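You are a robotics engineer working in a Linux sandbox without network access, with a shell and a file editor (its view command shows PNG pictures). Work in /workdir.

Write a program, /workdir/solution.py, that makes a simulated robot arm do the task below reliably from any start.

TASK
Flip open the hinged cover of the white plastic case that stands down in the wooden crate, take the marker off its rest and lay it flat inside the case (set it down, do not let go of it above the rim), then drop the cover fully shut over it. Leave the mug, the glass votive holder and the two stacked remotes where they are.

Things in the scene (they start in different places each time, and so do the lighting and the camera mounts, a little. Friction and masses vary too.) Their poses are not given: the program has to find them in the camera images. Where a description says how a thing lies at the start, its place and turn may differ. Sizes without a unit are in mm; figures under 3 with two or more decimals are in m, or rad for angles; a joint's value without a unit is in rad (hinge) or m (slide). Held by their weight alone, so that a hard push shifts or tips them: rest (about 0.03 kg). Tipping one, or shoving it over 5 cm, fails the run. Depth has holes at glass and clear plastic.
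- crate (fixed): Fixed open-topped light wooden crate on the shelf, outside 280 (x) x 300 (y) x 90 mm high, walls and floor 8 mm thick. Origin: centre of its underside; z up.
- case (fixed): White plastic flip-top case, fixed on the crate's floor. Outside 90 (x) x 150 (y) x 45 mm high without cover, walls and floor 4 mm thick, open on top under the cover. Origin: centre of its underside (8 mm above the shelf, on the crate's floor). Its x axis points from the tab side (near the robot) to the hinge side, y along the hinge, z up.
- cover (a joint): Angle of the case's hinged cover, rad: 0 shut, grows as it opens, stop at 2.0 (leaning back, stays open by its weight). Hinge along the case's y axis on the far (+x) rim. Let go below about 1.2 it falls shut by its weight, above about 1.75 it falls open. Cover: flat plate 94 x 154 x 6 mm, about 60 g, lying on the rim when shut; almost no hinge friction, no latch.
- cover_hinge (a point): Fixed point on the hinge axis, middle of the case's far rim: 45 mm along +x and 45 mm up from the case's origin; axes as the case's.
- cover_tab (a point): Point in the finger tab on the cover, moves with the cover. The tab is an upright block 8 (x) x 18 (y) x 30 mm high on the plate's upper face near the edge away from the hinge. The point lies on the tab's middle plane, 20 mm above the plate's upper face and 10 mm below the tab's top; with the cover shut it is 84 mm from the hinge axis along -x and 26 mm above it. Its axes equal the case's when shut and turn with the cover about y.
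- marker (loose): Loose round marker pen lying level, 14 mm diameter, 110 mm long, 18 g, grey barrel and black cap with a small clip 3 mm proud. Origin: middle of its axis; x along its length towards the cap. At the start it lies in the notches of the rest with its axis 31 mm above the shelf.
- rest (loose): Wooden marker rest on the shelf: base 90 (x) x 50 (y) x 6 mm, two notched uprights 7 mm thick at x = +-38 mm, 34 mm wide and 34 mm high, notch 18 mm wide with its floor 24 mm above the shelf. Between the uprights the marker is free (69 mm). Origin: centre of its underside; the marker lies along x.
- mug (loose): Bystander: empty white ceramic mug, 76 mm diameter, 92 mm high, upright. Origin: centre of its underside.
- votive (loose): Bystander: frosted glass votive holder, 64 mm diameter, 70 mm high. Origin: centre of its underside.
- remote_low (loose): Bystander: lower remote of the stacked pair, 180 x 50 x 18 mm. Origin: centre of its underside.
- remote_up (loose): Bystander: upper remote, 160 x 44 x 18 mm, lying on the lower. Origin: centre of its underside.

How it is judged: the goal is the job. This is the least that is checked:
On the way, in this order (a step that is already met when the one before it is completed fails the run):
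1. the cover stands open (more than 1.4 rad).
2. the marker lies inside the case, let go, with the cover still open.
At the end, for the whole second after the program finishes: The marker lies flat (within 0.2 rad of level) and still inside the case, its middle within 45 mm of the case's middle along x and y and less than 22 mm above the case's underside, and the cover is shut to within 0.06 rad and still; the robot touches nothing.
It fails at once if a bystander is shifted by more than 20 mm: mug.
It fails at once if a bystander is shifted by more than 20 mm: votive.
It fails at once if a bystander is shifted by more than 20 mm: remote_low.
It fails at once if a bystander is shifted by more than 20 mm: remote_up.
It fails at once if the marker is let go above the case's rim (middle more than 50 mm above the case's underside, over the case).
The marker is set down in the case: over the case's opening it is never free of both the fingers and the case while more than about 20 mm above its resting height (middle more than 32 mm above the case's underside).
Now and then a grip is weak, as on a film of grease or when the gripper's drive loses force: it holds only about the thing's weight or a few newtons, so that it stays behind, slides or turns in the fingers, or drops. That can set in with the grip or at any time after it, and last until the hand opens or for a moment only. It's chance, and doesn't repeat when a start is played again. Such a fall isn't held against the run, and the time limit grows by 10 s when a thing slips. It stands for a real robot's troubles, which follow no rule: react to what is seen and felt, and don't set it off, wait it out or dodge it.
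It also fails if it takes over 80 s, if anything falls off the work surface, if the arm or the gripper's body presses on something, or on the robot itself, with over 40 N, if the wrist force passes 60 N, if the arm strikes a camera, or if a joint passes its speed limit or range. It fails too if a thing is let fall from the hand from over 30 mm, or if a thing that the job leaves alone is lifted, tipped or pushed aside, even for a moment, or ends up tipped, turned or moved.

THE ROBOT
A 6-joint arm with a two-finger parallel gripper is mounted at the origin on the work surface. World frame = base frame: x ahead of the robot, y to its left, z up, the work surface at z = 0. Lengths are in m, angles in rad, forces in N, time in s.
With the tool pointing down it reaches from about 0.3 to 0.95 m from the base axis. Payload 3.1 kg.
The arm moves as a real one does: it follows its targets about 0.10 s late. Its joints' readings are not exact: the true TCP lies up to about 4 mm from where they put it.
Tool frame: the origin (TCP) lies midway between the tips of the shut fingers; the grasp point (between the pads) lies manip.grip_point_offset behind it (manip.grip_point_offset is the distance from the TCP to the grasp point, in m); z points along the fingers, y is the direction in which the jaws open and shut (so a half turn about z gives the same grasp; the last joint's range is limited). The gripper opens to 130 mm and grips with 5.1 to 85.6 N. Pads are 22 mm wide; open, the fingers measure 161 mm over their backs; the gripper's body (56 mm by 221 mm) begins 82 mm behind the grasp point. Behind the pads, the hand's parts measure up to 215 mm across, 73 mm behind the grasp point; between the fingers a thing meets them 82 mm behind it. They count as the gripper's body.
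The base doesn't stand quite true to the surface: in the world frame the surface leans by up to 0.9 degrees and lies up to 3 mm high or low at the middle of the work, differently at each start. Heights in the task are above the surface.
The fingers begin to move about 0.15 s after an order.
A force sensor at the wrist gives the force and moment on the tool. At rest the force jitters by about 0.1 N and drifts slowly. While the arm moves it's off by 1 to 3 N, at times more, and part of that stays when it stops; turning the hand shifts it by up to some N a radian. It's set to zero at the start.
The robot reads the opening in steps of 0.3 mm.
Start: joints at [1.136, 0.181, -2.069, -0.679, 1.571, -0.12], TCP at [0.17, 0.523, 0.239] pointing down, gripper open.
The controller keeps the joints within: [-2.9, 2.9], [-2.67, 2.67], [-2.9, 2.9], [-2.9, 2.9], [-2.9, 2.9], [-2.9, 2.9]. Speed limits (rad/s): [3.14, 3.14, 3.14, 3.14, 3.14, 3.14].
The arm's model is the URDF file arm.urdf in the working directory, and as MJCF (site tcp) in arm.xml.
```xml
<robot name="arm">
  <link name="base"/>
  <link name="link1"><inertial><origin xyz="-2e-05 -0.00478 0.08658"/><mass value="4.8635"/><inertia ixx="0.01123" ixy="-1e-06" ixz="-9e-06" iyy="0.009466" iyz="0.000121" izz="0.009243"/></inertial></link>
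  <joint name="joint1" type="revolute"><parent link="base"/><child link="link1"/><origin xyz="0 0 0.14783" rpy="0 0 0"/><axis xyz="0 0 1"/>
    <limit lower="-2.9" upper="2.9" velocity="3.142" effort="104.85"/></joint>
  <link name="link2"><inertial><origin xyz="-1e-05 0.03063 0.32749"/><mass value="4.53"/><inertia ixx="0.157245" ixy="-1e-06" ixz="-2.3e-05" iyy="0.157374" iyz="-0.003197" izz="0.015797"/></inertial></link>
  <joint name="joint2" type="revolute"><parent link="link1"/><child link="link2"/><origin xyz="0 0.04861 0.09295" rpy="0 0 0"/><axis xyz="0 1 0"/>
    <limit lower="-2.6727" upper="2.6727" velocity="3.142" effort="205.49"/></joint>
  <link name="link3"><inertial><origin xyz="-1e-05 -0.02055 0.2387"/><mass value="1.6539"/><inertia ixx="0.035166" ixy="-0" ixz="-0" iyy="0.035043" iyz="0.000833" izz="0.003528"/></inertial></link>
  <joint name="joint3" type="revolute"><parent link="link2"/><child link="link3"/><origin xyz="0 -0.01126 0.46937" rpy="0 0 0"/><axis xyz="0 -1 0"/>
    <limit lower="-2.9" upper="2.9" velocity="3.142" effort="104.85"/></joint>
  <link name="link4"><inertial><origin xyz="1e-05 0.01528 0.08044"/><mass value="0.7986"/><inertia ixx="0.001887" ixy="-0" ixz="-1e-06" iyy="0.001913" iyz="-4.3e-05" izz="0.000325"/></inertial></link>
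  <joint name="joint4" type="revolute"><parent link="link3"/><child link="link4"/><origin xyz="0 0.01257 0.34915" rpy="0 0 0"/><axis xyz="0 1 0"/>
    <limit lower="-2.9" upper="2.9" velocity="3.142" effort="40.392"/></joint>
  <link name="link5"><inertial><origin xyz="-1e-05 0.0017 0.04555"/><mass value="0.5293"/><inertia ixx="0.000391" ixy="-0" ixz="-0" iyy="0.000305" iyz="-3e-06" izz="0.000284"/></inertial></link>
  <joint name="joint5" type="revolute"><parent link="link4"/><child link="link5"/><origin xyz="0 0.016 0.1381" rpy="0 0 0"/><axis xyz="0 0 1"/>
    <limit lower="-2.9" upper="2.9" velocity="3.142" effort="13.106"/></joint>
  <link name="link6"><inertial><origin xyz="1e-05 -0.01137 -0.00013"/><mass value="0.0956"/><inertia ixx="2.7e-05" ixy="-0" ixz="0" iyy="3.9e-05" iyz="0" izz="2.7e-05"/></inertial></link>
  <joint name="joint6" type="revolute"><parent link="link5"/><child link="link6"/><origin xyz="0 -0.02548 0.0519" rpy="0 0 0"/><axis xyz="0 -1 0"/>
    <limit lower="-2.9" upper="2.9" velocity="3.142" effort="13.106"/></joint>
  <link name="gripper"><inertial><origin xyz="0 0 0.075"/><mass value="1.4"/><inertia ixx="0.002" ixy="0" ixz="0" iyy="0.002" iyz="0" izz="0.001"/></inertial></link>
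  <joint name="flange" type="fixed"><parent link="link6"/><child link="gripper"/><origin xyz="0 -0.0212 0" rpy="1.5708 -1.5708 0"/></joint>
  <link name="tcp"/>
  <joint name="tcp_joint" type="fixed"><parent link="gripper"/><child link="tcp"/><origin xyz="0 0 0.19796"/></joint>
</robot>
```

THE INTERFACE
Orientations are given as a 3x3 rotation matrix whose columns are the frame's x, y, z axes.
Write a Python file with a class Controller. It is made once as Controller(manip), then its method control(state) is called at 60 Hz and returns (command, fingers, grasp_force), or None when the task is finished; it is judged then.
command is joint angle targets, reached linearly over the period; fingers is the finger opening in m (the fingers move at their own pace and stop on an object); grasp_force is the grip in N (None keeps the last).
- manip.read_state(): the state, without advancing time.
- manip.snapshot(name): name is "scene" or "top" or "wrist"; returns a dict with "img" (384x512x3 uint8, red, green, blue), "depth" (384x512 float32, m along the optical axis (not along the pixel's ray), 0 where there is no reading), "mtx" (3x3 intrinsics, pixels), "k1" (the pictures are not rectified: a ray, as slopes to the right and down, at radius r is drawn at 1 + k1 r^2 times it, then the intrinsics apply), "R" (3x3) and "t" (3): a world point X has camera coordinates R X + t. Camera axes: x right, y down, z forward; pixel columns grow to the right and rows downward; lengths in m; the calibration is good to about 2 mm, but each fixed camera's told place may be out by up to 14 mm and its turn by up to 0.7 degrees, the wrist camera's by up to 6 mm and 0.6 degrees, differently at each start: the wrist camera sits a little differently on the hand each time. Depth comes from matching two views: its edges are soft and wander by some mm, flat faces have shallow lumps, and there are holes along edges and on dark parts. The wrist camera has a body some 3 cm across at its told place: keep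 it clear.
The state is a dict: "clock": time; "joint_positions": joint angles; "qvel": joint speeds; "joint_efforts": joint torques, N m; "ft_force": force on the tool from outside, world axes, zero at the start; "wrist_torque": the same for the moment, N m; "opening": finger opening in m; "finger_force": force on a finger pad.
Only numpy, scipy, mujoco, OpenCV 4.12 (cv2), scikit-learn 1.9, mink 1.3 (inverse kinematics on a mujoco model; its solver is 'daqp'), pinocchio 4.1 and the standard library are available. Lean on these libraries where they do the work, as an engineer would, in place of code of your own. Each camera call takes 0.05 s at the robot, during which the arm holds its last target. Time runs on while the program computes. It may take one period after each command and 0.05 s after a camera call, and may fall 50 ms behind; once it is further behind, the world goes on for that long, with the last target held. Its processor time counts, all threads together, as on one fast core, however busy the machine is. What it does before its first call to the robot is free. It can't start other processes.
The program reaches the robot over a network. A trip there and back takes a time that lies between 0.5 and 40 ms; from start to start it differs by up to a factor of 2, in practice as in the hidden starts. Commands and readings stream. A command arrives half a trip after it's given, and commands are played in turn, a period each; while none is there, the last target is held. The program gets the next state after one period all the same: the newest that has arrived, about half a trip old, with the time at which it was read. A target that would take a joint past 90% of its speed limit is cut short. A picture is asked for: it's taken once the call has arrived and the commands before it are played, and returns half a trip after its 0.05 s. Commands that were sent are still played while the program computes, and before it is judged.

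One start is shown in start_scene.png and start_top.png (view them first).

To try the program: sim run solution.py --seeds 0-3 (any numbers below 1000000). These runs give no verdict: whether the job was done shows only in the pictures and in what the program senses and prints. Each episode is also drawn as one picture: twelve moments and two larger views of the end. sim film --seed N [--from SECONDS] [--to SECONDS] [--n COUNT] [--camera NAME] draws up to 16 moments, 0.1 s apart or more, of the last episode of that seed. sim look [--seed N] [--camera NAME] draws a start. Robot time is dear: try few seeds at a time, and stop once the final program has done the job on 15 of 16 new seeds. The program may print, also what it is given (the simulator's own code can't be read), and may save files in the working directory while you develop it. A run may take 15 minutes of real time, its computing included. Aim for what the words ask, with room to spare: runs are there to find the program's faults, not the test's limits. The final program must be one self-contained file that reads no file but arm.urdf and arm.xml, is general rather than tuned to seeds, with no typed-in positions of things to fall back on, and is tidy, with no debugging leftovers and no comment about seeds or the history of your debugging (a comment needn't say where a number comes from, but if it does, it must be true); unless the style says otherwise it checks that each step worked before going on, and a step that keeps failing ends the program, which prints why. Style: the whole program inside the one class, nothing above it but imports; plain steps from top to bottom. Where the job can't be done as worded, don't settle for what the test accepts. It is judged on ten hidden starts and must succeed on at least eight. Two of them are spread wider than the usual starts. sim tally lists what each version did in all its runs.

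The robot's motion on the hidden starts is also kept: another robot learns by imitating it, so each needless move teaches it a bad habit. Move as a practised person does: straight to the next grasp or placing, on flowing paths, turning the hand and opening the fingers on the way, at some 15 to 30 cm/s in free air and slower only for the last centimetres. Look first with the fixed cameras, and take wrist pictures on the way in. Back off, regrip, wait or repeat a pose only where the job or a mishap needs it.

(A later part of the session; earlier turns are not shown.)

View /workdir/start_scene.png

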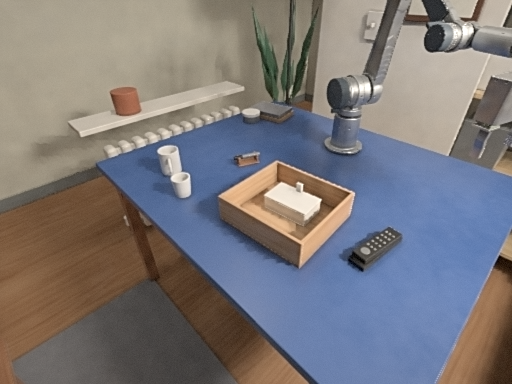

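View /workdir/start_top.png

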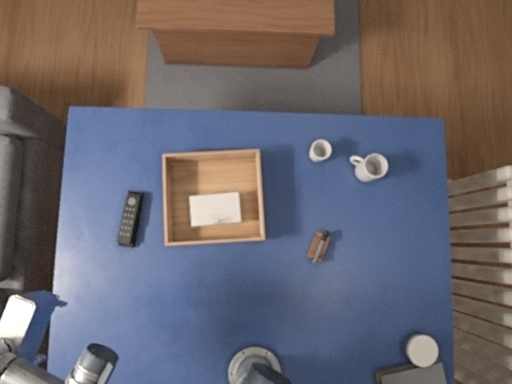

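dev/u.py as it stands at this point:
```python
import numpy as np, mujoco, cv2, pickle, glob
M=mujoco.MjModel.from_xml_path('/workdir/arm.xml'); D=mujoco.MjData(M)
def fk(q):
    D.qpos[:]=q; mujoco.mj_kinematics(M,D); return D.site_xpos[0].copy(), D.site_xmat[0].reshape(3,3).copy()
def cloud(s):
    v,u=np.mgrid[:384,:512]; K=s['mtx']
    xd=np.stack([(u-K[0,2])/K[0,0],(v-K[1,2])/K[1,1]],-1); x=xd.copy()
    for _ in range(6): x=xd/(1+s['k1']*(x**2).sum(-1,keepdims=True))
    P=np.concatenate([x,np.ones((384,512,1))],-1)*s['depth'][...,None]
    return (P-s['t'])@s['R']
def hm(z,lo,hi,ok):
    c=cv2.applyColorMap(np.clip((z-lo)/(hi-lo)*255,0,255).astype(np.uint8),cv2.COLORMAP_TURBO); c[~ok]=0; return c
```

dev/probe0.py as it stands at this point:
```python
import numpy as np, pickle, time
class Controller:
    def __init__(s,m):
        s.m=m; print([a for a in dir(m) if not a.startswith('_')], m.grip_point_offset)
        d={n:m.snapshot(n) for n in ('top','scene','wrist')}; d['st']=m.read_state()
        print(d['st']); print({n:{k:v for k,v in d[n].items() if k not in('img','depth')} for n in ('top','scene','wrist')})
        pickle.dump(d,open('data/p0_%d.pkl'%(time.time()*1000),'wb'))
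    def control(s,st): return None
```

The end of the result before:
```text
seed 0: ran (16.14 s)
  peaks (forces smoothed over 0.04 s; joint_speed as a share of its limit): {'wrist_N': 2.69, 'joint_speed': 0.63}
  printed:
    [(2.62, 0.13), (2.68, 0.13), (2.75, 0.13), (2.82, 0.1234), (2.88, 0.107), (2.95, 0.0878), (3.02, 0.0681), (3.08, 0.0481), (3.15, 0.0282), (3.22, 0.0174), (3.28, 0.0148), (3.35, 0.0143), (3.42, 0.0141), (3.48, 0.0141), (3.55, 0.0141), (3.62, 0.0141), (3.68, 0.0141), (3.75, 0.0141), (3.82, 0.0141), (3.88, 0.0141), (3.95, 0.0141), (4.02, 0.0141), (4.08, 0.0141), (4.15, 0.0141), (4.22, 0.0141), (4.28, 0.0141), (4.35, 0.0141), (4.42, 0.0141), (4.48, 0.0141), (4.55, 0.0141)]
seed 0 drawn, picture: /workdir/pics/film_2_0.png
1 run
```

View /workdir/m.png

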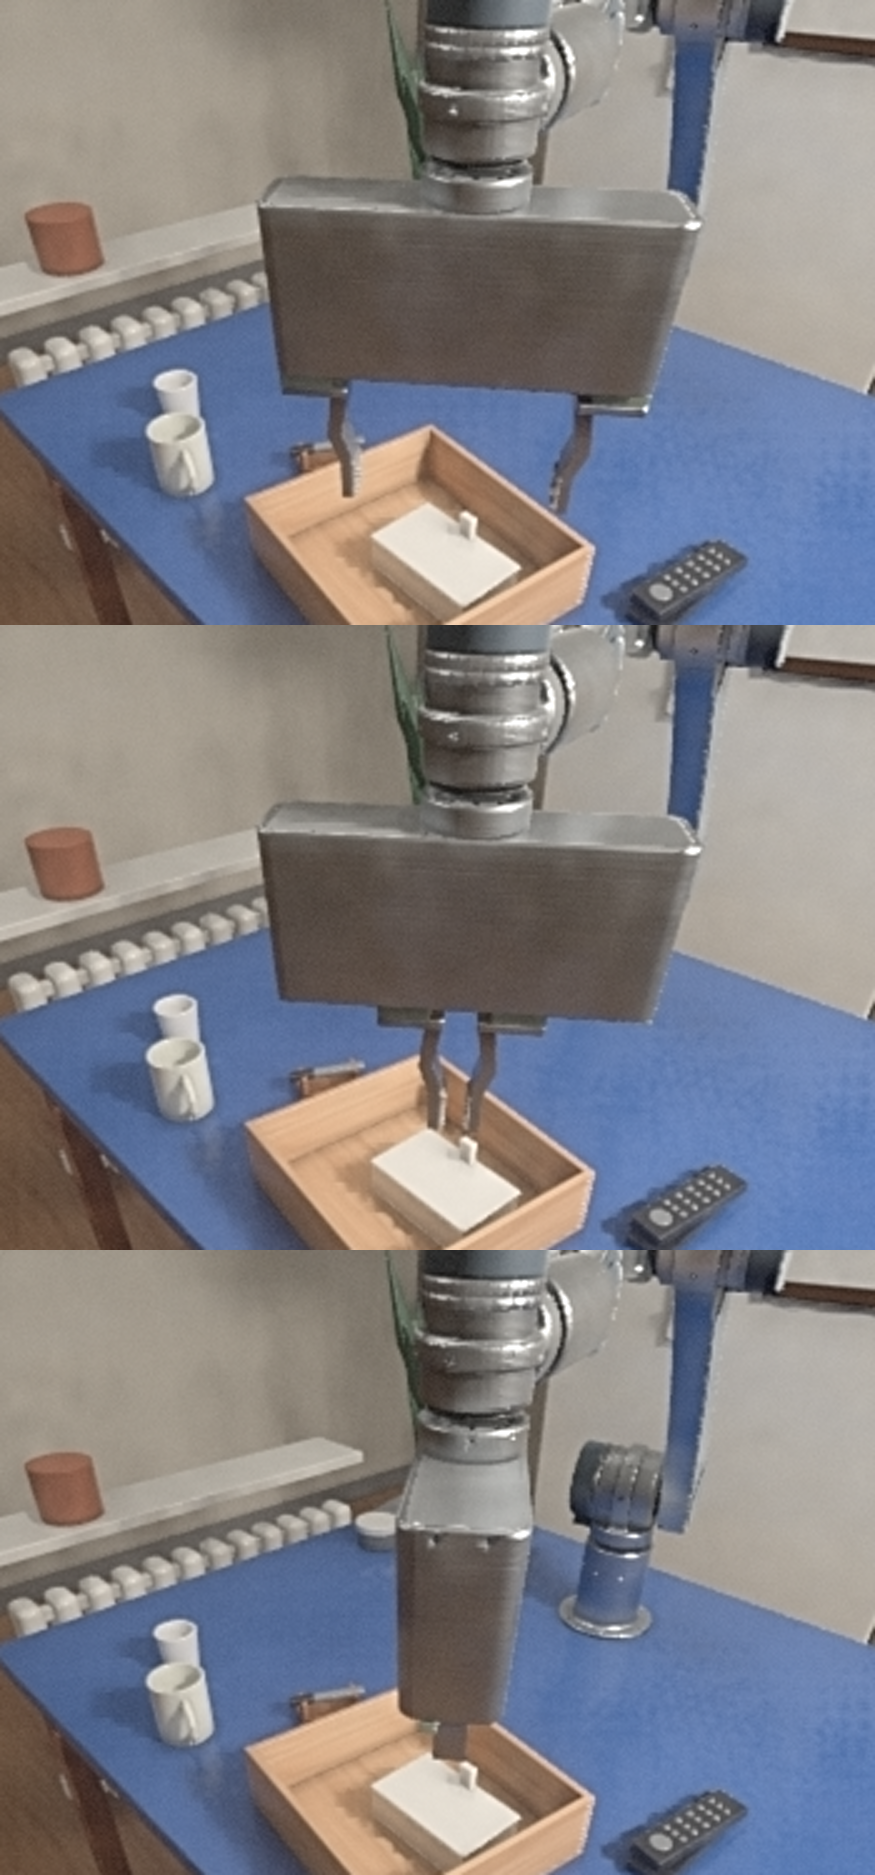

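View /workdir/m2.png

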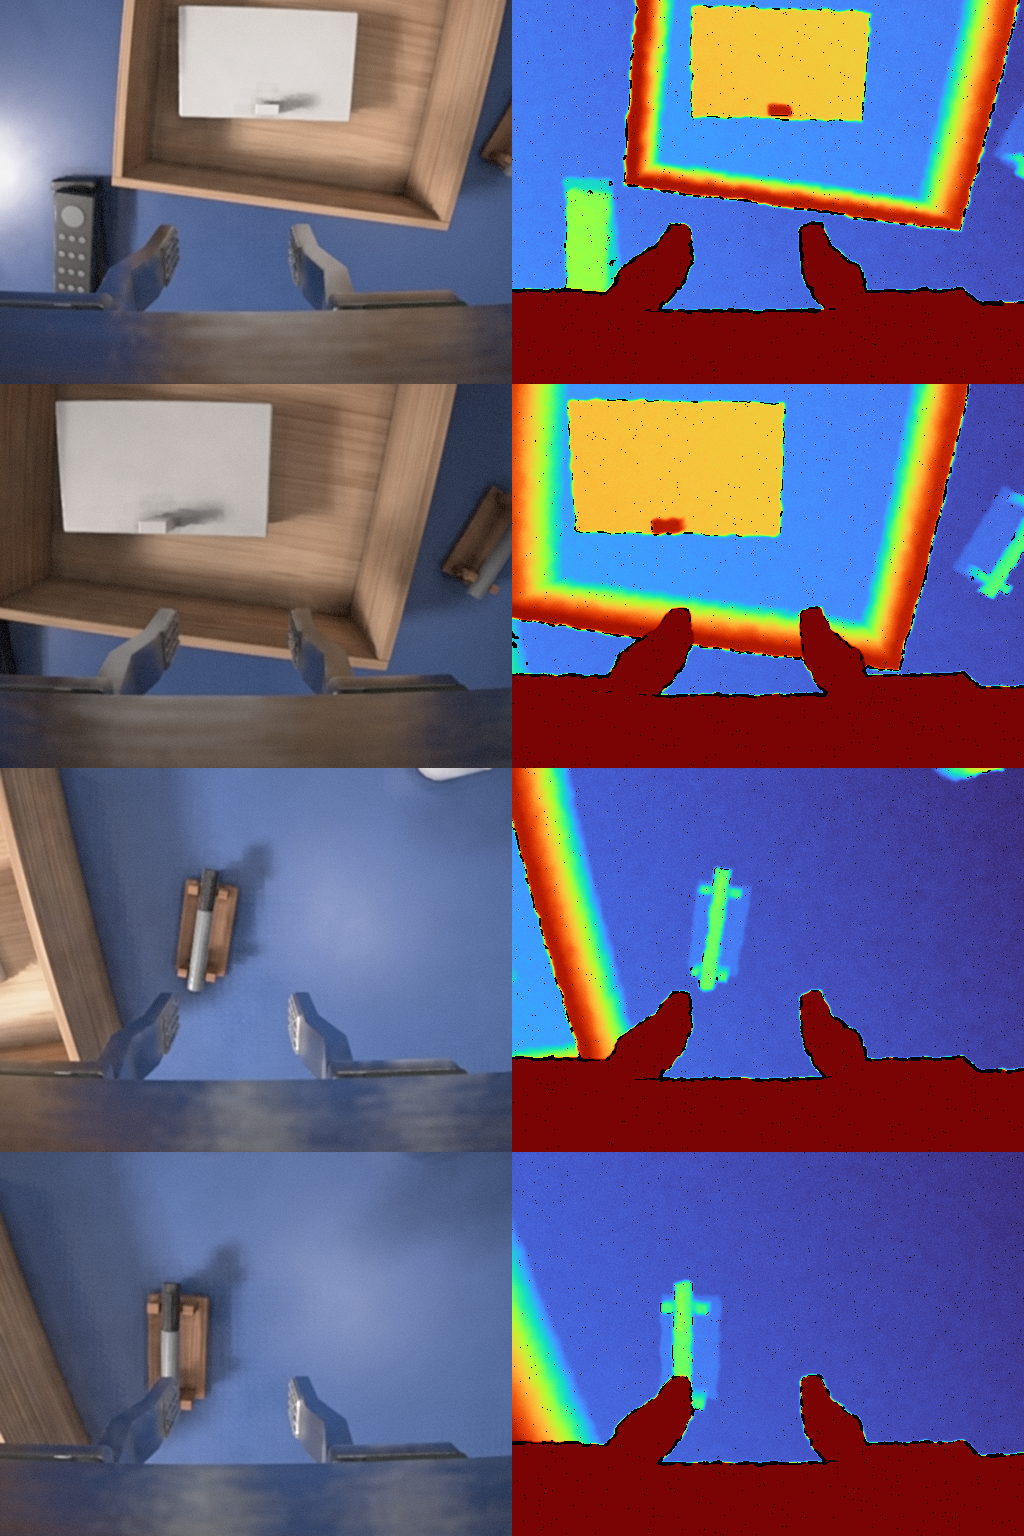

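```bash
cd /workdir; python -c "
import sys; sys.path.insert(0,'dev')
from u import *
np.set_printoptions(precision=1,suppress=True)
d=pickle.load(open('data/p1.pkl','rb'))
out=[]
for k,n in (('a','wrist'),('d','wrist'),('b','wrist'),('a','scene'),('b','scene')):
  p,R=fk(d[k]['st']['joint_positions']);s=d[k][n];P=((cloud(s)-p)@R*1000);ok=(s['depth']>0)&(abs(P[...,0])<45)&(abs(P[...,1])<125)&(P[...,2]<15)&(P[...,2]>-125)
  Q=P[ok];C=s['img'][ok][:,::-1]
  im=np.full((560,1400,3),255,np.uint8)
  for g in range(-120,121,10): cv2.line(im,(500+4*g,0),(500+4*g,560),(255,220,220),1);cv2.line(im,(0,500+4*g),(1400,500+4*g),(255,220,220),1)
  for g in range(-40,41,10): cv2.line(im,(1200+4*g,0),(1200+4*g,560),(220,255,220) if g else (0,0,255),1)
  cv2.line(im,(500,0),(500,560),(0,0,255));cv2.line(im,(0,500),(1400,500),(0,0,255))
  for q in Q:
    cv2.circle(im,(int(500+4*q[1]),int(500+4*q[2])),1 if n=='wrist' else 2,(0,0,0),-1);cv2.circle(im,(int(1200+4*q[0]),int(500+4*q[2])),1,(0,0,0),-1)
  out.append(im)
cv2.imwrite('m.png',np.vstack([out[0],out[1],out[3]]))
cv2.imwrite('m2.png',np.vstack([cv2.resize(d[k]['wrist']['img'][190:330,:,::-1],None,fx=3,fy=3,interpolation=cv2.INTER_CUBIC) for k in 'abd']))
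"
```

View /workdir/m.png

View /workdir/m2.png

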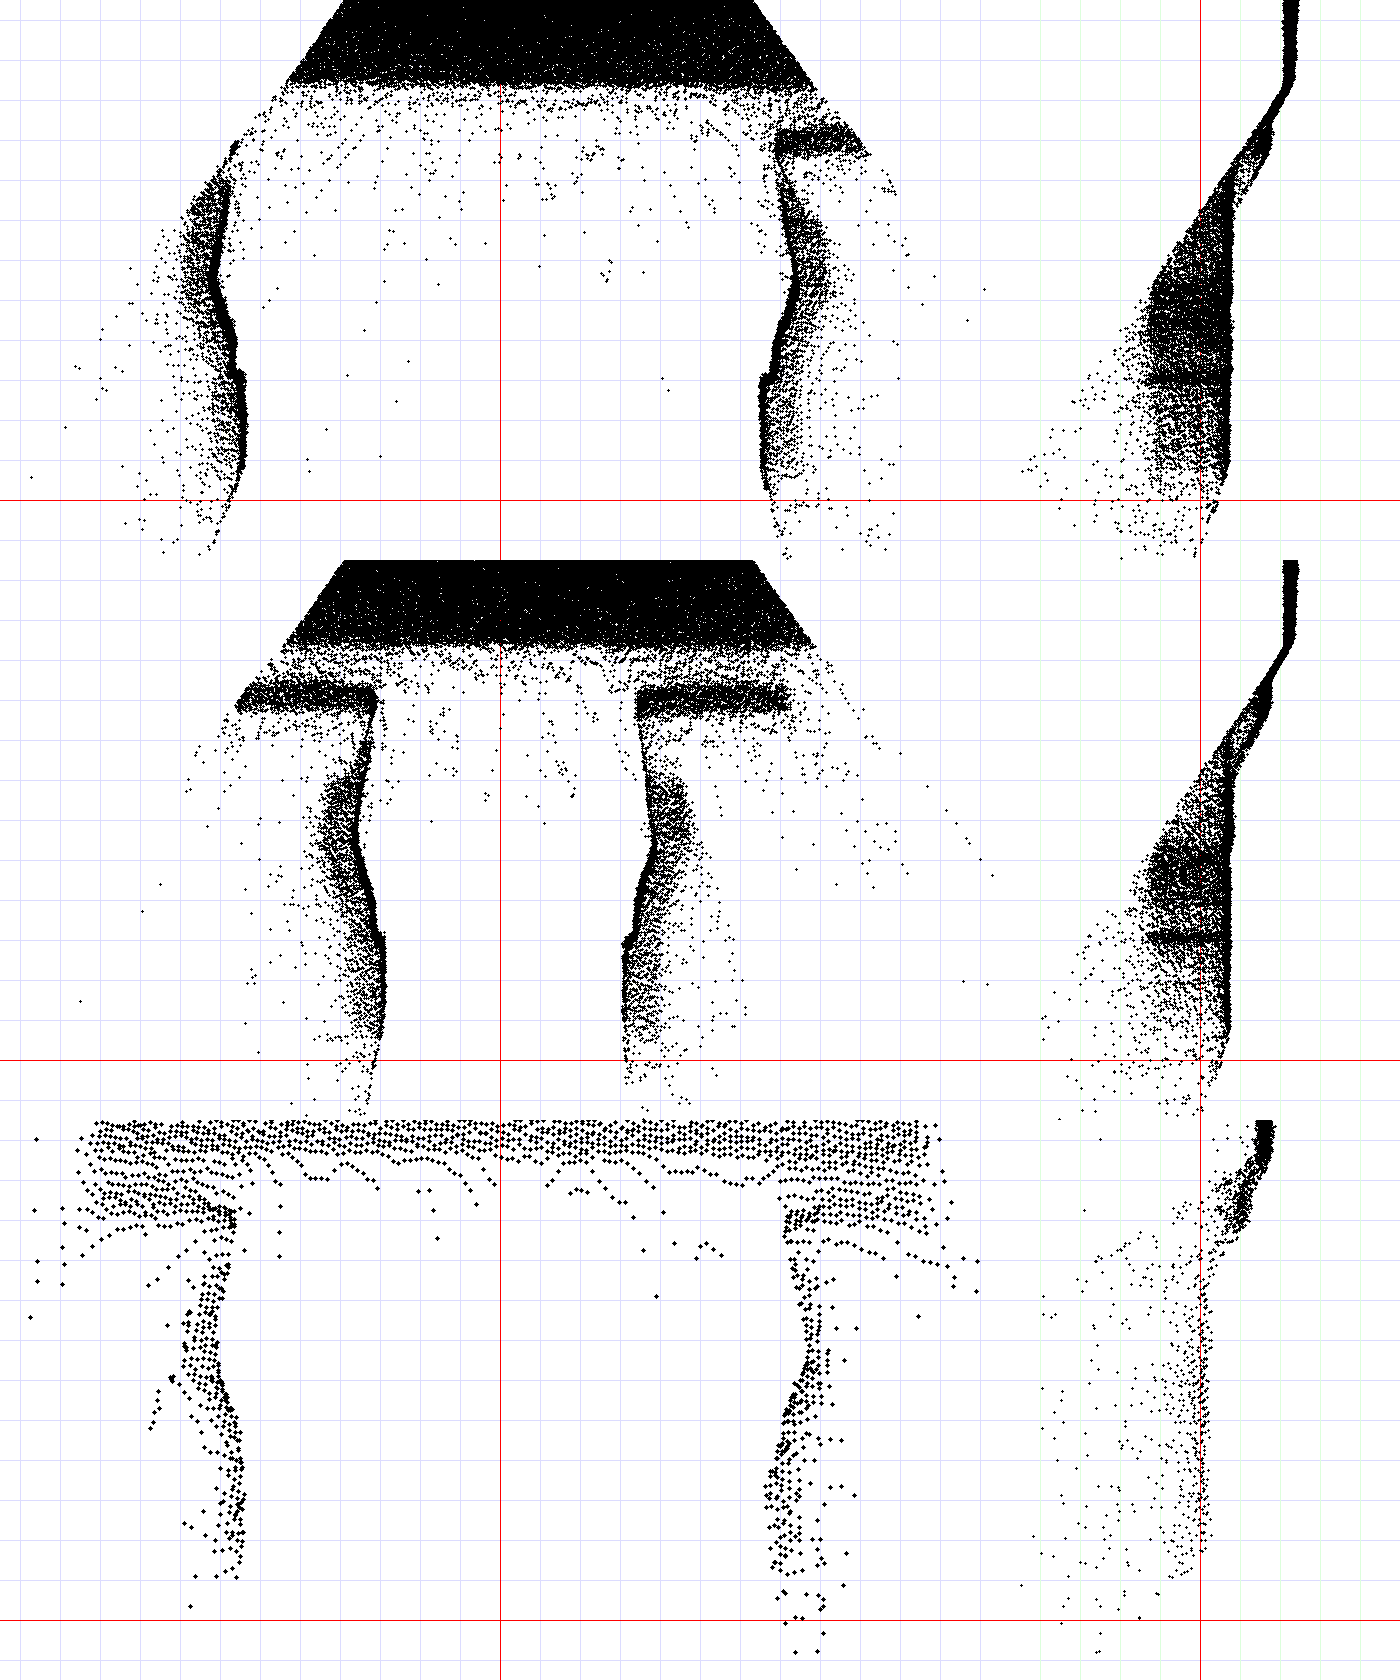

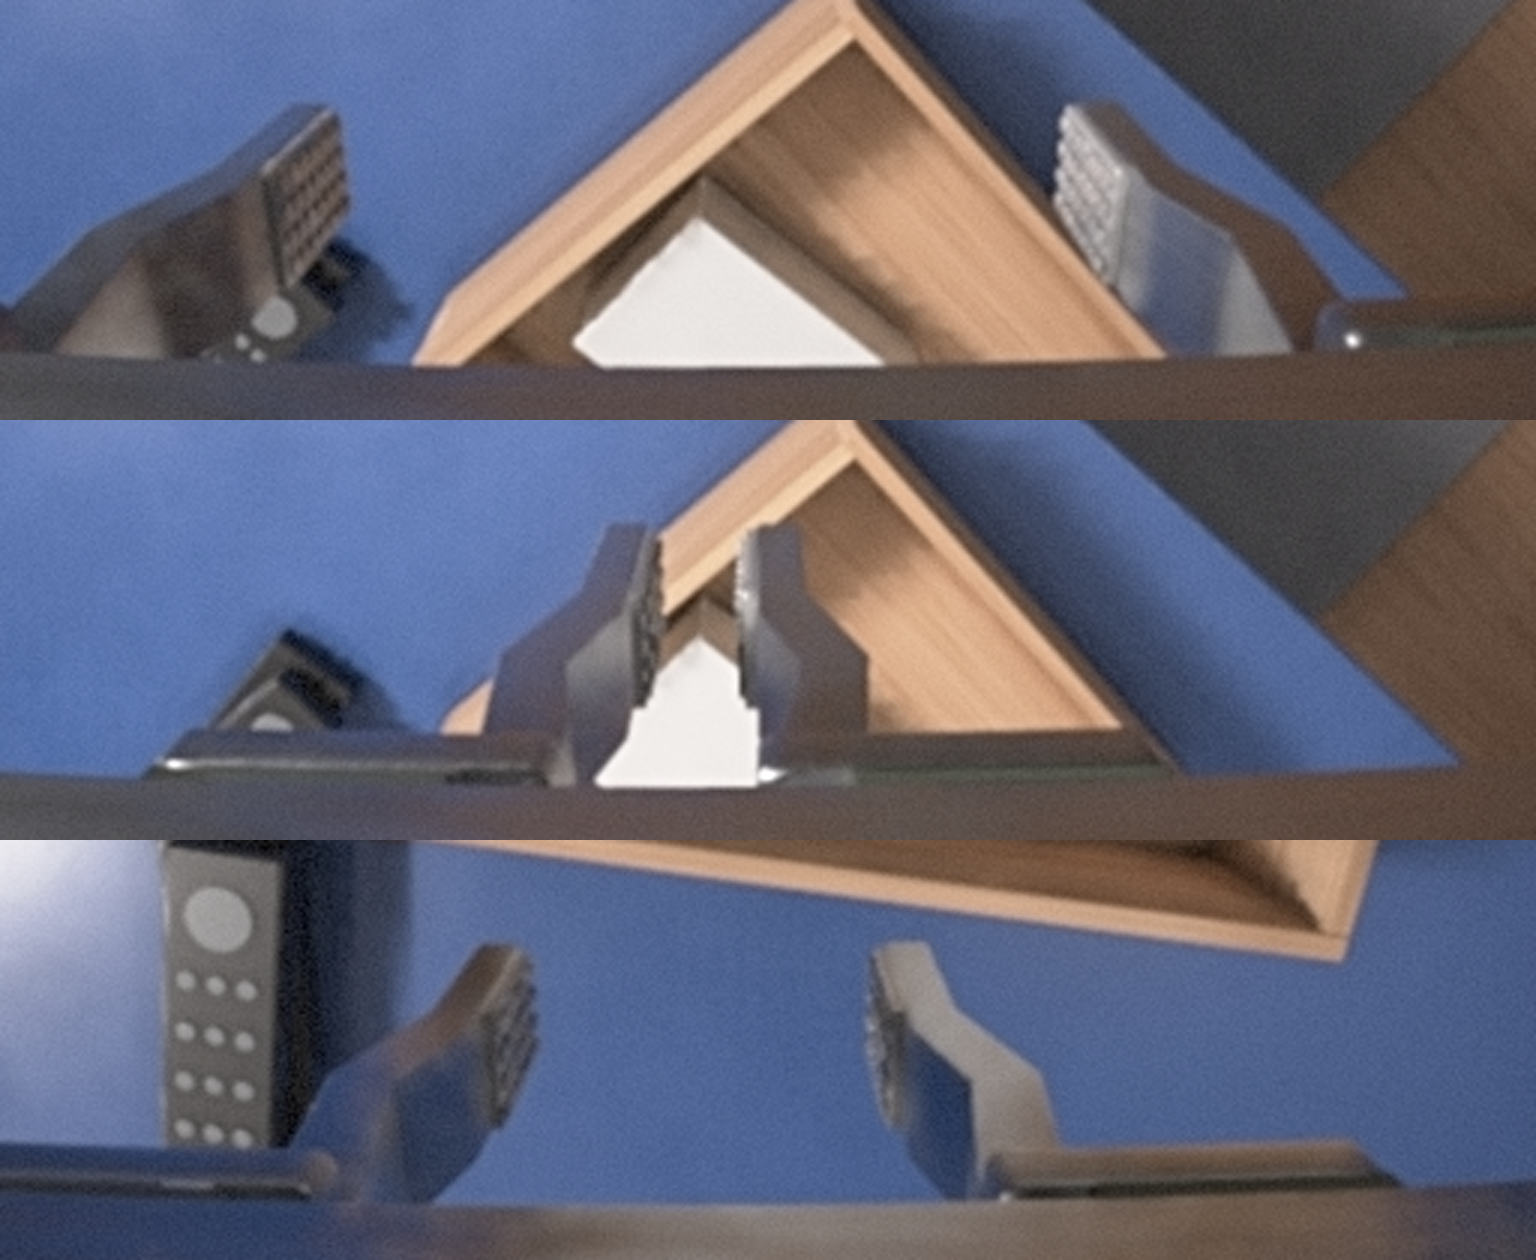

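```bash
cd /workdir; cat > dev/clear.py <<'E'
import numpy as np,sys
from scipy.spatial.transform import Rotation as Ro
from scipy.optimize import minimize
def seg(a,b,n): return np.linspace(a,b,n)
def sdbox(P,c,h,R=np.eye(3)):
    q=np.abs((P-c)@R)-h
    return np.linalg.norm(np.maximum(q,0),axis=-1)+np.minimum(q.max(-1),0)
def rect(hx,y0,y1,z,st=2.):
    n=int(abs(y1-y0)/st)+2;m=int(2*hx/st)+2
    return np.vstack([seg([hx,y0,z],[hx,y1,z],n),seg([-hx,y0,z],[-hx,y1,z],n),seg([-hx,y0,z],[hx,y0,z],m),seg([-hx,y1,z],[hx,y1,z],m)])
op=20
body=np.vstack([rect(28,-110.5,110.5,93.5),rect(28,-110.5,110.5,110,8),rect(28,-110.5,110.5,130,8),rect(20,-op/2-42.5,op/2+42.5,84.5)])
zz=np.arange(0,84,2.);th=np.interp(zz,[0,24,48,84],[8.5,9,15.5,12])
fing=np.vstack([np.c_[np.full_like(zz,sx*11),sy*(op/2+th),zz] for sx in(1,-1) for sy in(1,-1)])
a=2.0;Rc=Ro.from_euler('y',a).as_matrix();cc=np.array([45,0,53])+Rc@[-45,0,3]
def parts(v,lay,h,d):
    x,y,phi,s,al,be=v
    Rm=Ro.from_euler('z',phi*.01+np.pi/2).as_matrix()
    R=Rm@Ro.from_euler('x',be*.01).as_matrix()@Ro.from_euler('y',al*.01).as_matrix()
    c=np.array([x,y,19+h]);p=c+Rm[:,0]*s-R[:,2]*d
    B=body@R.T+p;F=fing@R.T+p
    ends=np.array([c+Rm[:,0]*55*i+Rm[:,1]*7*j for i in(1,-1) for j in(1,-1)])
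    Rk=Ro.from_euler('z',lay[2]).as_matrix();Bk=(B-[lay[0],lay[1],0])@Rk
    ring=lambda P,hx,hy,w,top:(lambda r:np.hypot(np.maximum(r,0),np.maximum(P[:,2]-top,0))+np.minimum(np.maximum(r,P[:,2]-top),0))(abs(np.maximum(abs(P[:,0])-hx,abs(P[:,1])-hy))-w)
    return np.array([sdbox(B,cc,np.array([47,77,3]),Rc).min(),ring(Bk,136,146,4,90).min(),ring(F,43,73,2,53).min(),(41-abs(ends[:,0])).min(),(71-abs(ends[:,1])).min(),F[:,2].min()-12+6])
if __name__=='__main__':
  np.set_printoptions(precision=1,suppress=True)
  rng=np.random.default_rng(0)
  for lay in [(30,0,0),(25,-30,-.2),(25,30,-.2),(35,0,.2)]:
   for h,d,sm in[(0,4,18),(0,4,45),(6,4,18)]:
    best=[]
    for i in range(30):
        v0=np.r_[rng.uniform(-10,0),rng.uniform(-15,15),rng.uniform(-50,50),rng.uniform(-sm,sm),rng.uniform(-40,40),rng.uniform(-20,20),0]
        r=minimize(lambda v:-v[6],v0,method='SLSQP',bounds=[(-40,40),(-40,40),(-70,70),(-sm,sm),(-70,70),(-50,50),(-50,50)],constraints={'type':'ineq','fun':lambda v:parts(v[:6],lay,h,d)-v[6]},options=dict(maxiter=60,eps=.05))
        best.append((parts(r.x[:6],lay,h,d).min(),r.x))
    best.sort(key=lambda t:-t[0]);b=best[0]
    print(lay,h,d,sm,round(b[0],1),b[1][:6],parts(b[1][:6],lay,h,d))
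E
time python dev/clear.py; sim run dev/probe0.py --seeds 1-12 | grep -c ran
```

```text
(30, 0, 0) 0 4 18 -2.1 [ -0.5   9.4 -15.4  16.5  38.4   1.2] [-2.1  5.6  9.5 25.2  6.2  5. ]
(30, 0, 0) 0 4 45 3.5 [-30.5   2.7  -0.   17.5   0.   -9.4] [ 3.5 11.3  3.5  3.5 13.3  7.3]
(30, 0, 0) 6 4 18 3.2 [ -0.   -0.5  62.3   8.4  17.4 -16.1] [ 3.4  3.4  3.4  3.2 21.8 10.3]
(25, -30, -0.2) 0 4 18 -2.1 [ -1.5 -10.1  19.1  -6.   32.1  11.5] [-2.1 15.9 14.  22.2  5.6  3.7]
(25, -30, -0.2) 0 4 45 -2.1 [-4.4  9.8  3.   2.6 -2.8 16.9] [-2.1 35.6 13.5 28.   6.   5.6]
(25, -30, -0.2) 6 4 18 3.3 [ -5.8  12.5   3.9  18.    5.8 -23.3] [ 3.3  3.3  3.3 26.   3.3 10.2]
(25, 30, -0.2) 0 4 18 2.1 [ -0.   20.8  65.  -15.3  53.7  10.1] [ 2.3  2.4 10.   2.1  2.1  2.1]
(25, 30, -0.2) 0 4 45 3.3 [-30.6   1.1  -0.  -44.6   0.1 -14.9] [11.   3.3  3.3  3.3 14.9  6.3]
(25, 30, -0.2) 6 4 18 2.5 [ 11.5 -14.2  37.2  -7.9  10.5 -27.8] [2.9 2.5 5.2 3.  3.  9. ]
(35, 0, 0.2) 0 4 18 -2.0 [-34.2  17.6  -0.6 -10.8  14.2  46.4] [-2.  39.5 -2.  -0.5 -1.6 -0.2]
(35, 0, 0.2) 0 4 45 0.4 [ -0.2  23.1 -69.2 -41.1 -46.1  22.1] [17.4  2.5  1.8  0.4  1.1  0.7]
(35, 0, 0.2) 6 4 18 3.2 [ -5.  -12.5  -6.5 -18.   -9.5 -23.3] [ 3.2  3.2  3.2 25.4  3.2  9.8]
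12

real	4m7.738s
user	4m7.707s
sys	0m0.401s
```

```bash
cd /workdir; cat > dev/clear.py <<'E'
import numpy as np,sys
from scipy.spatial.transform import Rotation as Ro
from scipy.optimize import differential_evolution as de
def sat(c1,R1,h1,c2,R2,h2):
    # box1 batch (N), box2 single
    R=R2.T@R1; t=(c1-c2)@R2; N=len(t)
    A=np.broadcast_to(np.eye(3),(N,3,3)); B=R.transpose(0,2,1)
    C=np.cross(A[:,:,None],B[:,None]).reshape(N,9,3); ax=np.concatenate([A,B,C],1)
    n=np.linalg.norm(ax,axis=-1)+1e-9
    g=(abs(np.einsum('nij,nj->ni',ax,t))-abs(ax)@h2-abs(ax@R)@h1)/n
    return np.where(n>1e-3,g,-1e3).max(1)
op=19
zz=np.arange(0,60,2.);th=np.interp(zz,[0,24,48,84],[8.5,9,15.5,12])
fing=np.vstack([np.c_[np.full_like(zz,sx*11),sy*(op/2+th),zz] for sx in(1,-1) for sy in(1,-1)])
Rc=Ro.from_euler('y',2.0).as_matrix();cc=np.array([45,0,53])+Rc@[-45,0,3]
def parts(v,lay,h,d):
    x,y,phi,s,al,be=v
    E=lambda a,t:Ro.from_euler(a,np.radians(t)[:,None]).as_matrix()
    Rm=E('z',phi+90);R=Rm@E('x',be)@E('y',al)
    c=np.c_[x,y,19+h+0*x];p=c+Rm[:,:,0]*s[:,None]-R[:,:,2]*d
    F=np.einsum('nij,kj->nki',R,fing)+p[:,None]
    ends=np.stack([c+Rm[:,:,0]*55*i+Rm[:,:,1]*7*j for i in(1,-1) for j in(1,-1)],1)
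    Rk=Ro.from_euler('z',lay[2]).as_matrix();k=np.array([lay[0],lay[1],45])
    bx=[(p+R[:,:,2]*143.5,np.array([28,110.5,50])),(p+R[:,:,2]*89,np.array([20,op/2+42.5,4.5]))]
    cov=np.min([sat(b,R,hh,cc,Rc,np.array([47,77,3])) for b,hh in bx],0)
    W=[([s_*136,0,0],[4,150,45]) for s_ in(1,-1)]+[([0,s_*146,0],[140,4,45]) for s_ in(1,-1)]
    cr=np.min([sat(b,R,hh,k+Rk@o,Rk,np.array(w)) for b,hh in bx for o,w in W],0)
    r=np.minimum(41-abs(F[...,0]),71-abs(F[...,1])); fz=F[...,2]-53
    fw=np.where(fz>0,np.hypot(np.maximum(r,0),fz),r).min(1)
    return np.array([cov,cr,fw,(41-abs(ends[...,0])).min(1),(71-abs(ends[...,1])).min(1),F[...,2].min(1)-12+6])
if __name__=='__main__':
  np.set_printoptions(precision=1,suppress=True)
  for lay in [(30,0,0),(25,-30,-.2),(25,30,-.2),(35,0,.2)]:
   for h,d,sm in[(0,4,18),(0,4,48),(6,4,18),(12,4,18)]:
    o=[]
    for pb in[(-42,-15),(-15,15),(15,42)]:
      r=de(lambda v:-parts(v,lay,h,d).min(0),[(-30,30),(-40,40),pb,(-sm,sm),(-45,45),(-30,30)],vectorized=True,updating='deferred',popsize=15,maxiter=150,polish=False,seed=0)
      o.append(r)
    r=min(o,key=lambda r:r.fun)
    print(lay,h,d,sm,-np.array([r.fun for r in o]),r.x,parts(r.x[:,None],lay,h,d)[:,0])
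E
time python dev/clear.py
```

```text
(30, 0, 0) 0 4 18 [ 4.3 -0.   4.3] [ 0.1 17.2 34.   6.1 22.7  2.5] [4.3 4.3 4.3 4.3 4.3 4.3]
(30, 0, 0) 0 4 48 [ 4.3 -0.   4.3] [  0.1 -17.2 -34.1  -6.2 -22.5   2.6] [4.3 4.3 4.3 4.3 4.3 4.3]
(30, 0, 0) 6 4 18 [3.4 3.3 5.8] [ 0.  14.8 32.1  4.9 26.6  2.5] [5.9 5.8 5.8 5.8 5.9 9.7]
(30, 0, 0) 12 4 18 [7.2 7.6 7.2] [ -5.7   3.   -0.3 -13.5  -0.1 -13.6] [ 7.8  7.6  7.7 28.1 13.  16.9]
(25, -30, -0.2) 0 4 18 [4.3 0.1 3.7] [  0.1 -17.2 -34.1  -5.9 -22.7   2.5] [4.3 4.6 4.3 4.3 4.3 4.3]
(25, -30, -0.2) 0 4 48 [4.3 0.3 3.5] [ -0.  -17.2 -34.1  -5.7 -22.7   2.5] [4.3 4.6 4.3 4.4 4.3 4.3]
(25, -30, -0.2) 6 4 18 [7.2 3.4 5.1] [  1.2 -12.1 -28.7  -8.3 -32.1   8.5] [7.2 9.3 7.2 7.2 7.3 7.2]
(25, -30, -0.2) 12 4 18 [7.6 7.5 7.2] [ -8.7   8.5 -18.8  17.3  -1.9 -13.9] [ 7.6  7.7  7.6  8.   8.1 16.4]
(25, 30, -0.2) 0 4 18 [ 3.6 -0.6  4.3] [ 0.3 17.2 33.9  7.6 22.   2.9] [4.3 6.1 4.3 4.3 4.3 4.3]
(25, 30, -0.2) 0 4 48 [ 3.7 -0.3  4.3] [ 0.  17.3 34.1  5.8 22.7  2.4] [4.4 4.7 4.3 4.3 4.3 4.3]
(25, 30, -0.2) 6 4 18 [3.1 2.6 7.1] [ 0.1 12.5 30.1  6.5 31.3  8.9] [ 7.2 10.   7.1  7.2  7.4  7.2]
(25, 30, -0.2) 12 4 18 [6.6 6.4 6.1] [  0.   13.7 -31.1  -9.4  -5.1 -11.7] [ 6.6  6.6  6.6  6.6  6.6 16.5]
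(35, 0, 0.2) 0 4 18 [4.1 0.2 4.2] [ 3.2 15.7 30.1 16.4 21.9  3.3] [4.2 6.5 4.2 4.2 4.2 4.2]
(35, 0, 0.2) 0 4 48 [4.1 0.7 4.3] [ 0.1 17.2 34.1  6.1 22.5  2.5] [4.3 4.6 4.3 4.3 4.3 4.3]
(35, 0, 0.2) 6 4 18 [5.6 3.7 6.4] [ 0.6 13.6 30.5  6.1 29.5  5.1] [6.4 6.4 6.4 6.4 6.4 8.5]
(35, 0, 0.2) 12 4 18 [7.6 7.9 8. ] [ -7.9  -8.3  18.6 -16.9   1.9 -14.2] [ 8.   8.   8.   8.9  8.3 16.4]

real	0m45.728s
user	0m45.119s
sys	0m1.274s
```

```bash
cd /workdir; cat > dev/cal.py <<'E'
from u import *
np.set_printoptions(precision=2,suppress=True,linewidth=200)
ims=[]
for f in sorted(glob.glob('data/p0*')):
  d=pickle.load(open(f,'rb'));p,R=fk(d['st']['joint_positions']);s=d['wrist'];P=((cloud(s)-p)@R*1000);ok=s['depth']>0
  cam=R.T@(-s['R'].T@s['t']-p)*1000
  Q=P[ok&(P[...,2]<-112)&(P[...,2]>-160)]
  c=np.linalg.lstsq(np.c_[np.ones(len(Q)),Q[:,1],Q[:,2]+125],Q[:,0],rcond=None)[0]
  o=[]
  for sg in(1,-1):
    F=P[ok&(P[...,1]*sg>50)&(P[...,1]*sg<95)&(P[...,2]>-75)&(P[...,2]<10)&(abs(P[...,0])<25)]
    G=F[(F[:,2]<-35)&(F[:,2]>-65)]; xs=np.percentile(G[:,0],90)
    I=F[(abs(F[:,0]-xs+10)<5)]
    zz=np.arange(-70,0,1.); pr=np.array([np.percentile(I[abs(I[:,2]-z)<1,1]*sg,30) if (abs(I[:,2]-z)<1).sum()>3 else np.nan for z in zz])
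    pad=np.nanmedian(pr[(zz>-20)&(zz<-10)])
    S=F[(F[:,0]>xs-2.)]
    o+=[xs,pad,zz[np.nanargmax(pr[:35])],np.percentile(S[:,2],99)]
  print(cam,round(s['mtx'][0,0]),'face',c*[1,57.3,57.3],np.array(o))
  ims.append(cv2.resize(np.hstack([s['img'][210:310,60:140,::-1],hm(s['depth'],.1,.25,ok)[210:310,60:140],s['img'][210:310,340:420,::-1],hm(s['depth'],.1,.25,ok)[210:310,340:420]]),None,fx=4,fy=4,interpolation=cv2.INTER_NEAREST))
cv2.imwrite('m.png',np.vstack(ims[:4]))
E
PYTHONPATH=dev python dev/cal.py
```

View /workdir/m.png

```text
Traceback (most recent call last):
  File "/workdir/dev/cal.py", line 1, in <module>
    from u import *
  File "/workdir/dev/u.py", line 1, in <module>
    import numpy as np, mujoco, cv2, pickle, glob
ModuleNotFoundError: No module named 'cv2'
```

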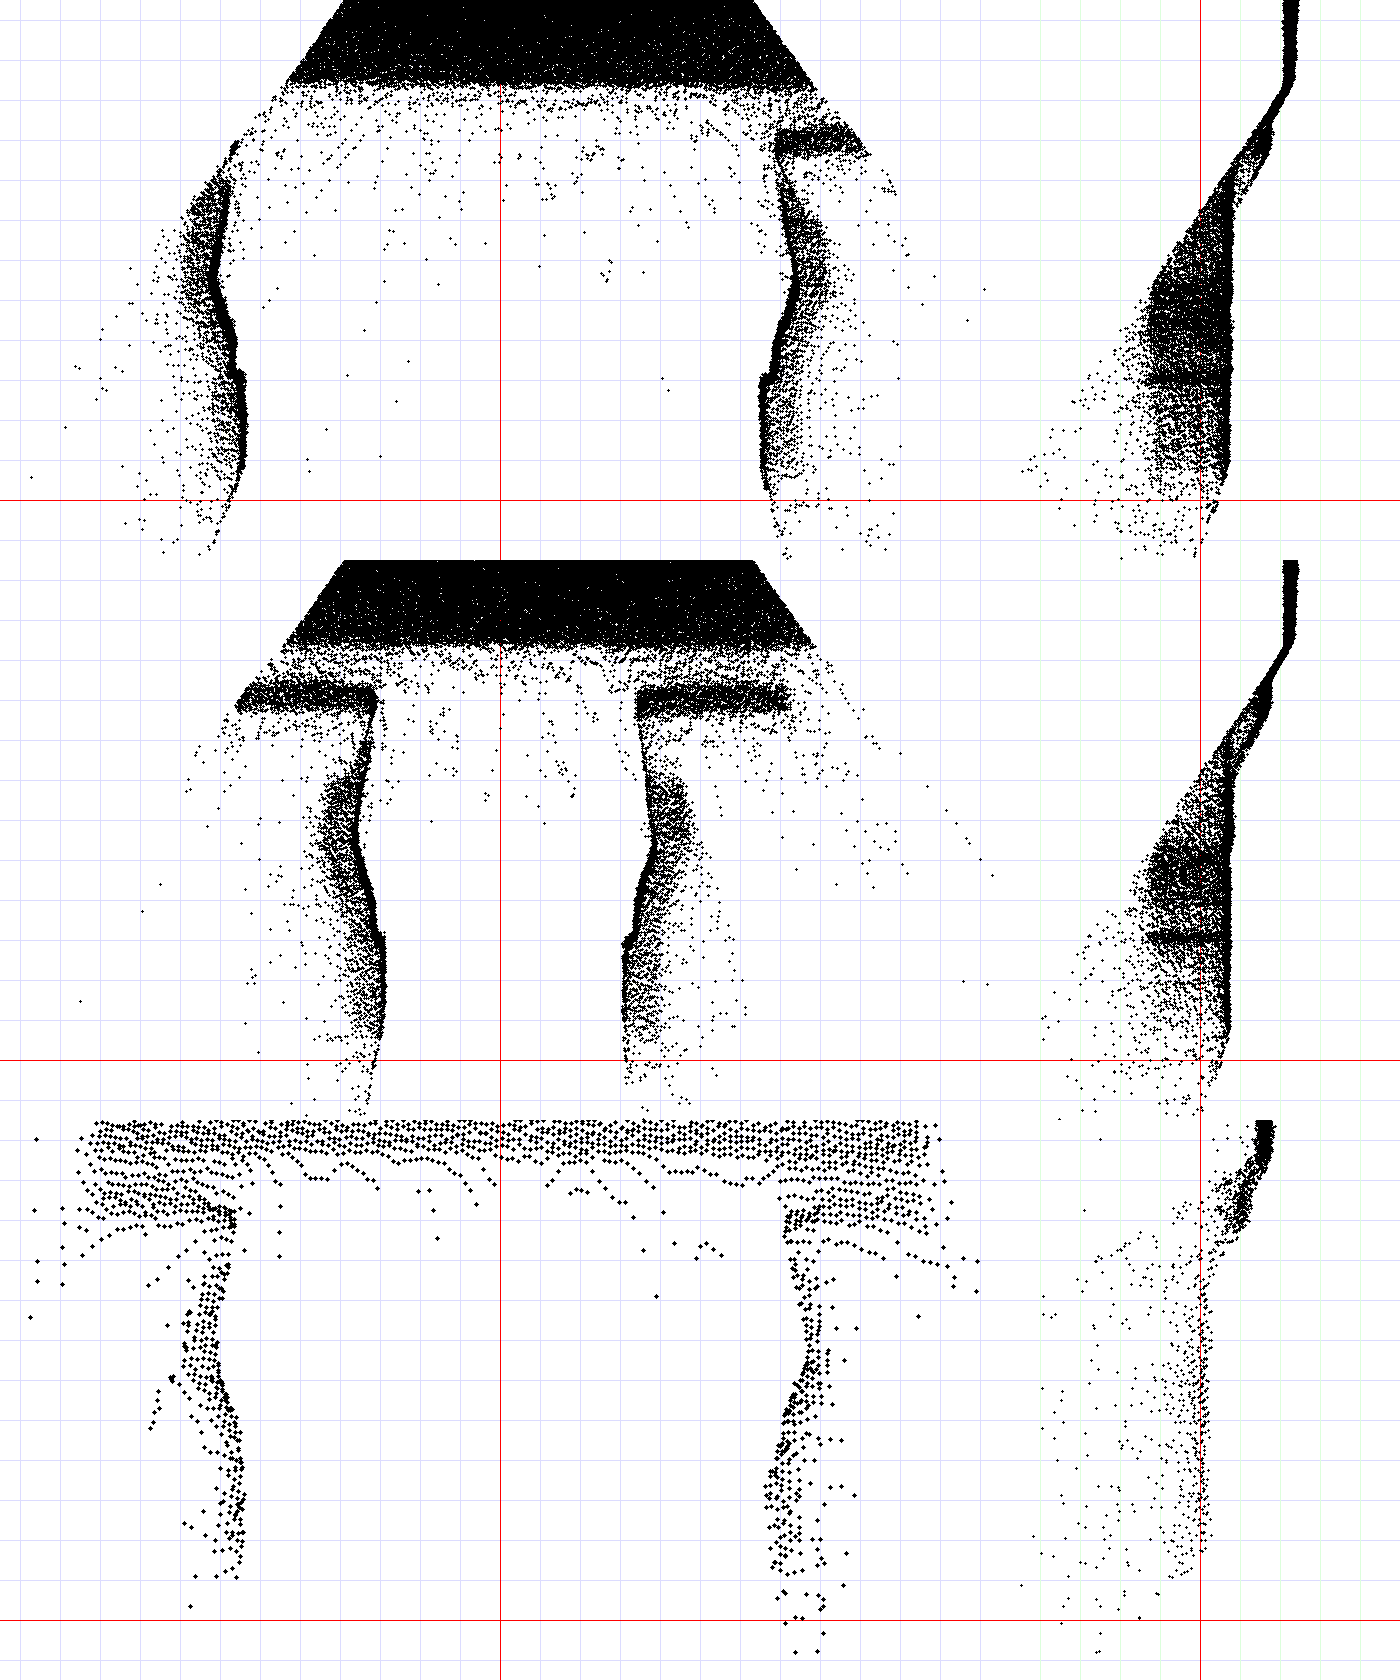

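```bash
cd /workdir; python dev/cal.py
```

View /workdir/m.png

```text
[  73.58   12.01 -177.44] 348 face [22.77  0.12 -1.6 ] [  7.42  65.91 -55.    -7.25   6.83  64.3  -56.    -7.7 ]
[  73.58   12.03 -177.43] 348 face [27.56  0.33 -1.54] [ 12.38  64.33 -50.    -0.35  11.51  65.92 -49.    -1.61]
[  73.58   12.04 -177.44] 348 face [26.48  0.03 -1.48] [ 10.86  64.11 -57.    -7.56  10.83  65.59 -55.    -7.92]
[  73.58   12.05 -177.48] 348 face [21.48 -0.28 -1.57] [  5.65  65.82 -53.    -3.46   6.45  65.13 -52.    -2.64]
[  73.59   12.04 -177.44] 348 face [23.77  0.15 -1.94] [  8.45  60.07 -54.    -5.7    8.07  70.43 -54.    -6.05]
[  73.57   12.03 -177.45] 348 face [29.92 -0.29 -1.41] [ 13.9   66.43 -48.    -0.89  14.69  64.9  -51.    -1.21]
[  73.57   12.03 -177.44] 348 face [24.67 -0.29 -1.36] [  8.77  62.25 -54.    -6.4    9.55  67.96 -54.    -7.15]
[  73.58   12.04 -177.43] 348 face [25.64  0.13 -1.57] [ 10.11  66.53 -58.    -7.38   9.68  64.22 -57.    -8.98]
[  73.59   12.04 -177.43] 348 face [26.02  0.31 -1.8 ] [ 10.65  62.89 -54.    -6.11   9.62  67.81 -54.    -6.26]
[  73.58   12.03 -177.44] 348 face [21.18 -0.09 -1.47] [  5.41  66.92 -51.    -2.8    5.36  64.14 -49.    -1.17]
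[  73.6    12.04 -177.53] 348 face [28.   -0.2  -1.56] [ 12.21  63.7  -57.    -8.86  12.82  65.93 -58.    -8.96]
[  73.59   12.06 -177.52] 348 face [22.37  0.09 -1.72] [  6.99  60.66 -49.    -0.5    6.43  70.08 -50.    -0.4 ]
[  73.58   12.04 -177.44] 348 face [25.23 -0.02 -1.09] [ 10.36  67.18 -55.    -6.58  10.23  63.64 -54.    -5.64]
```

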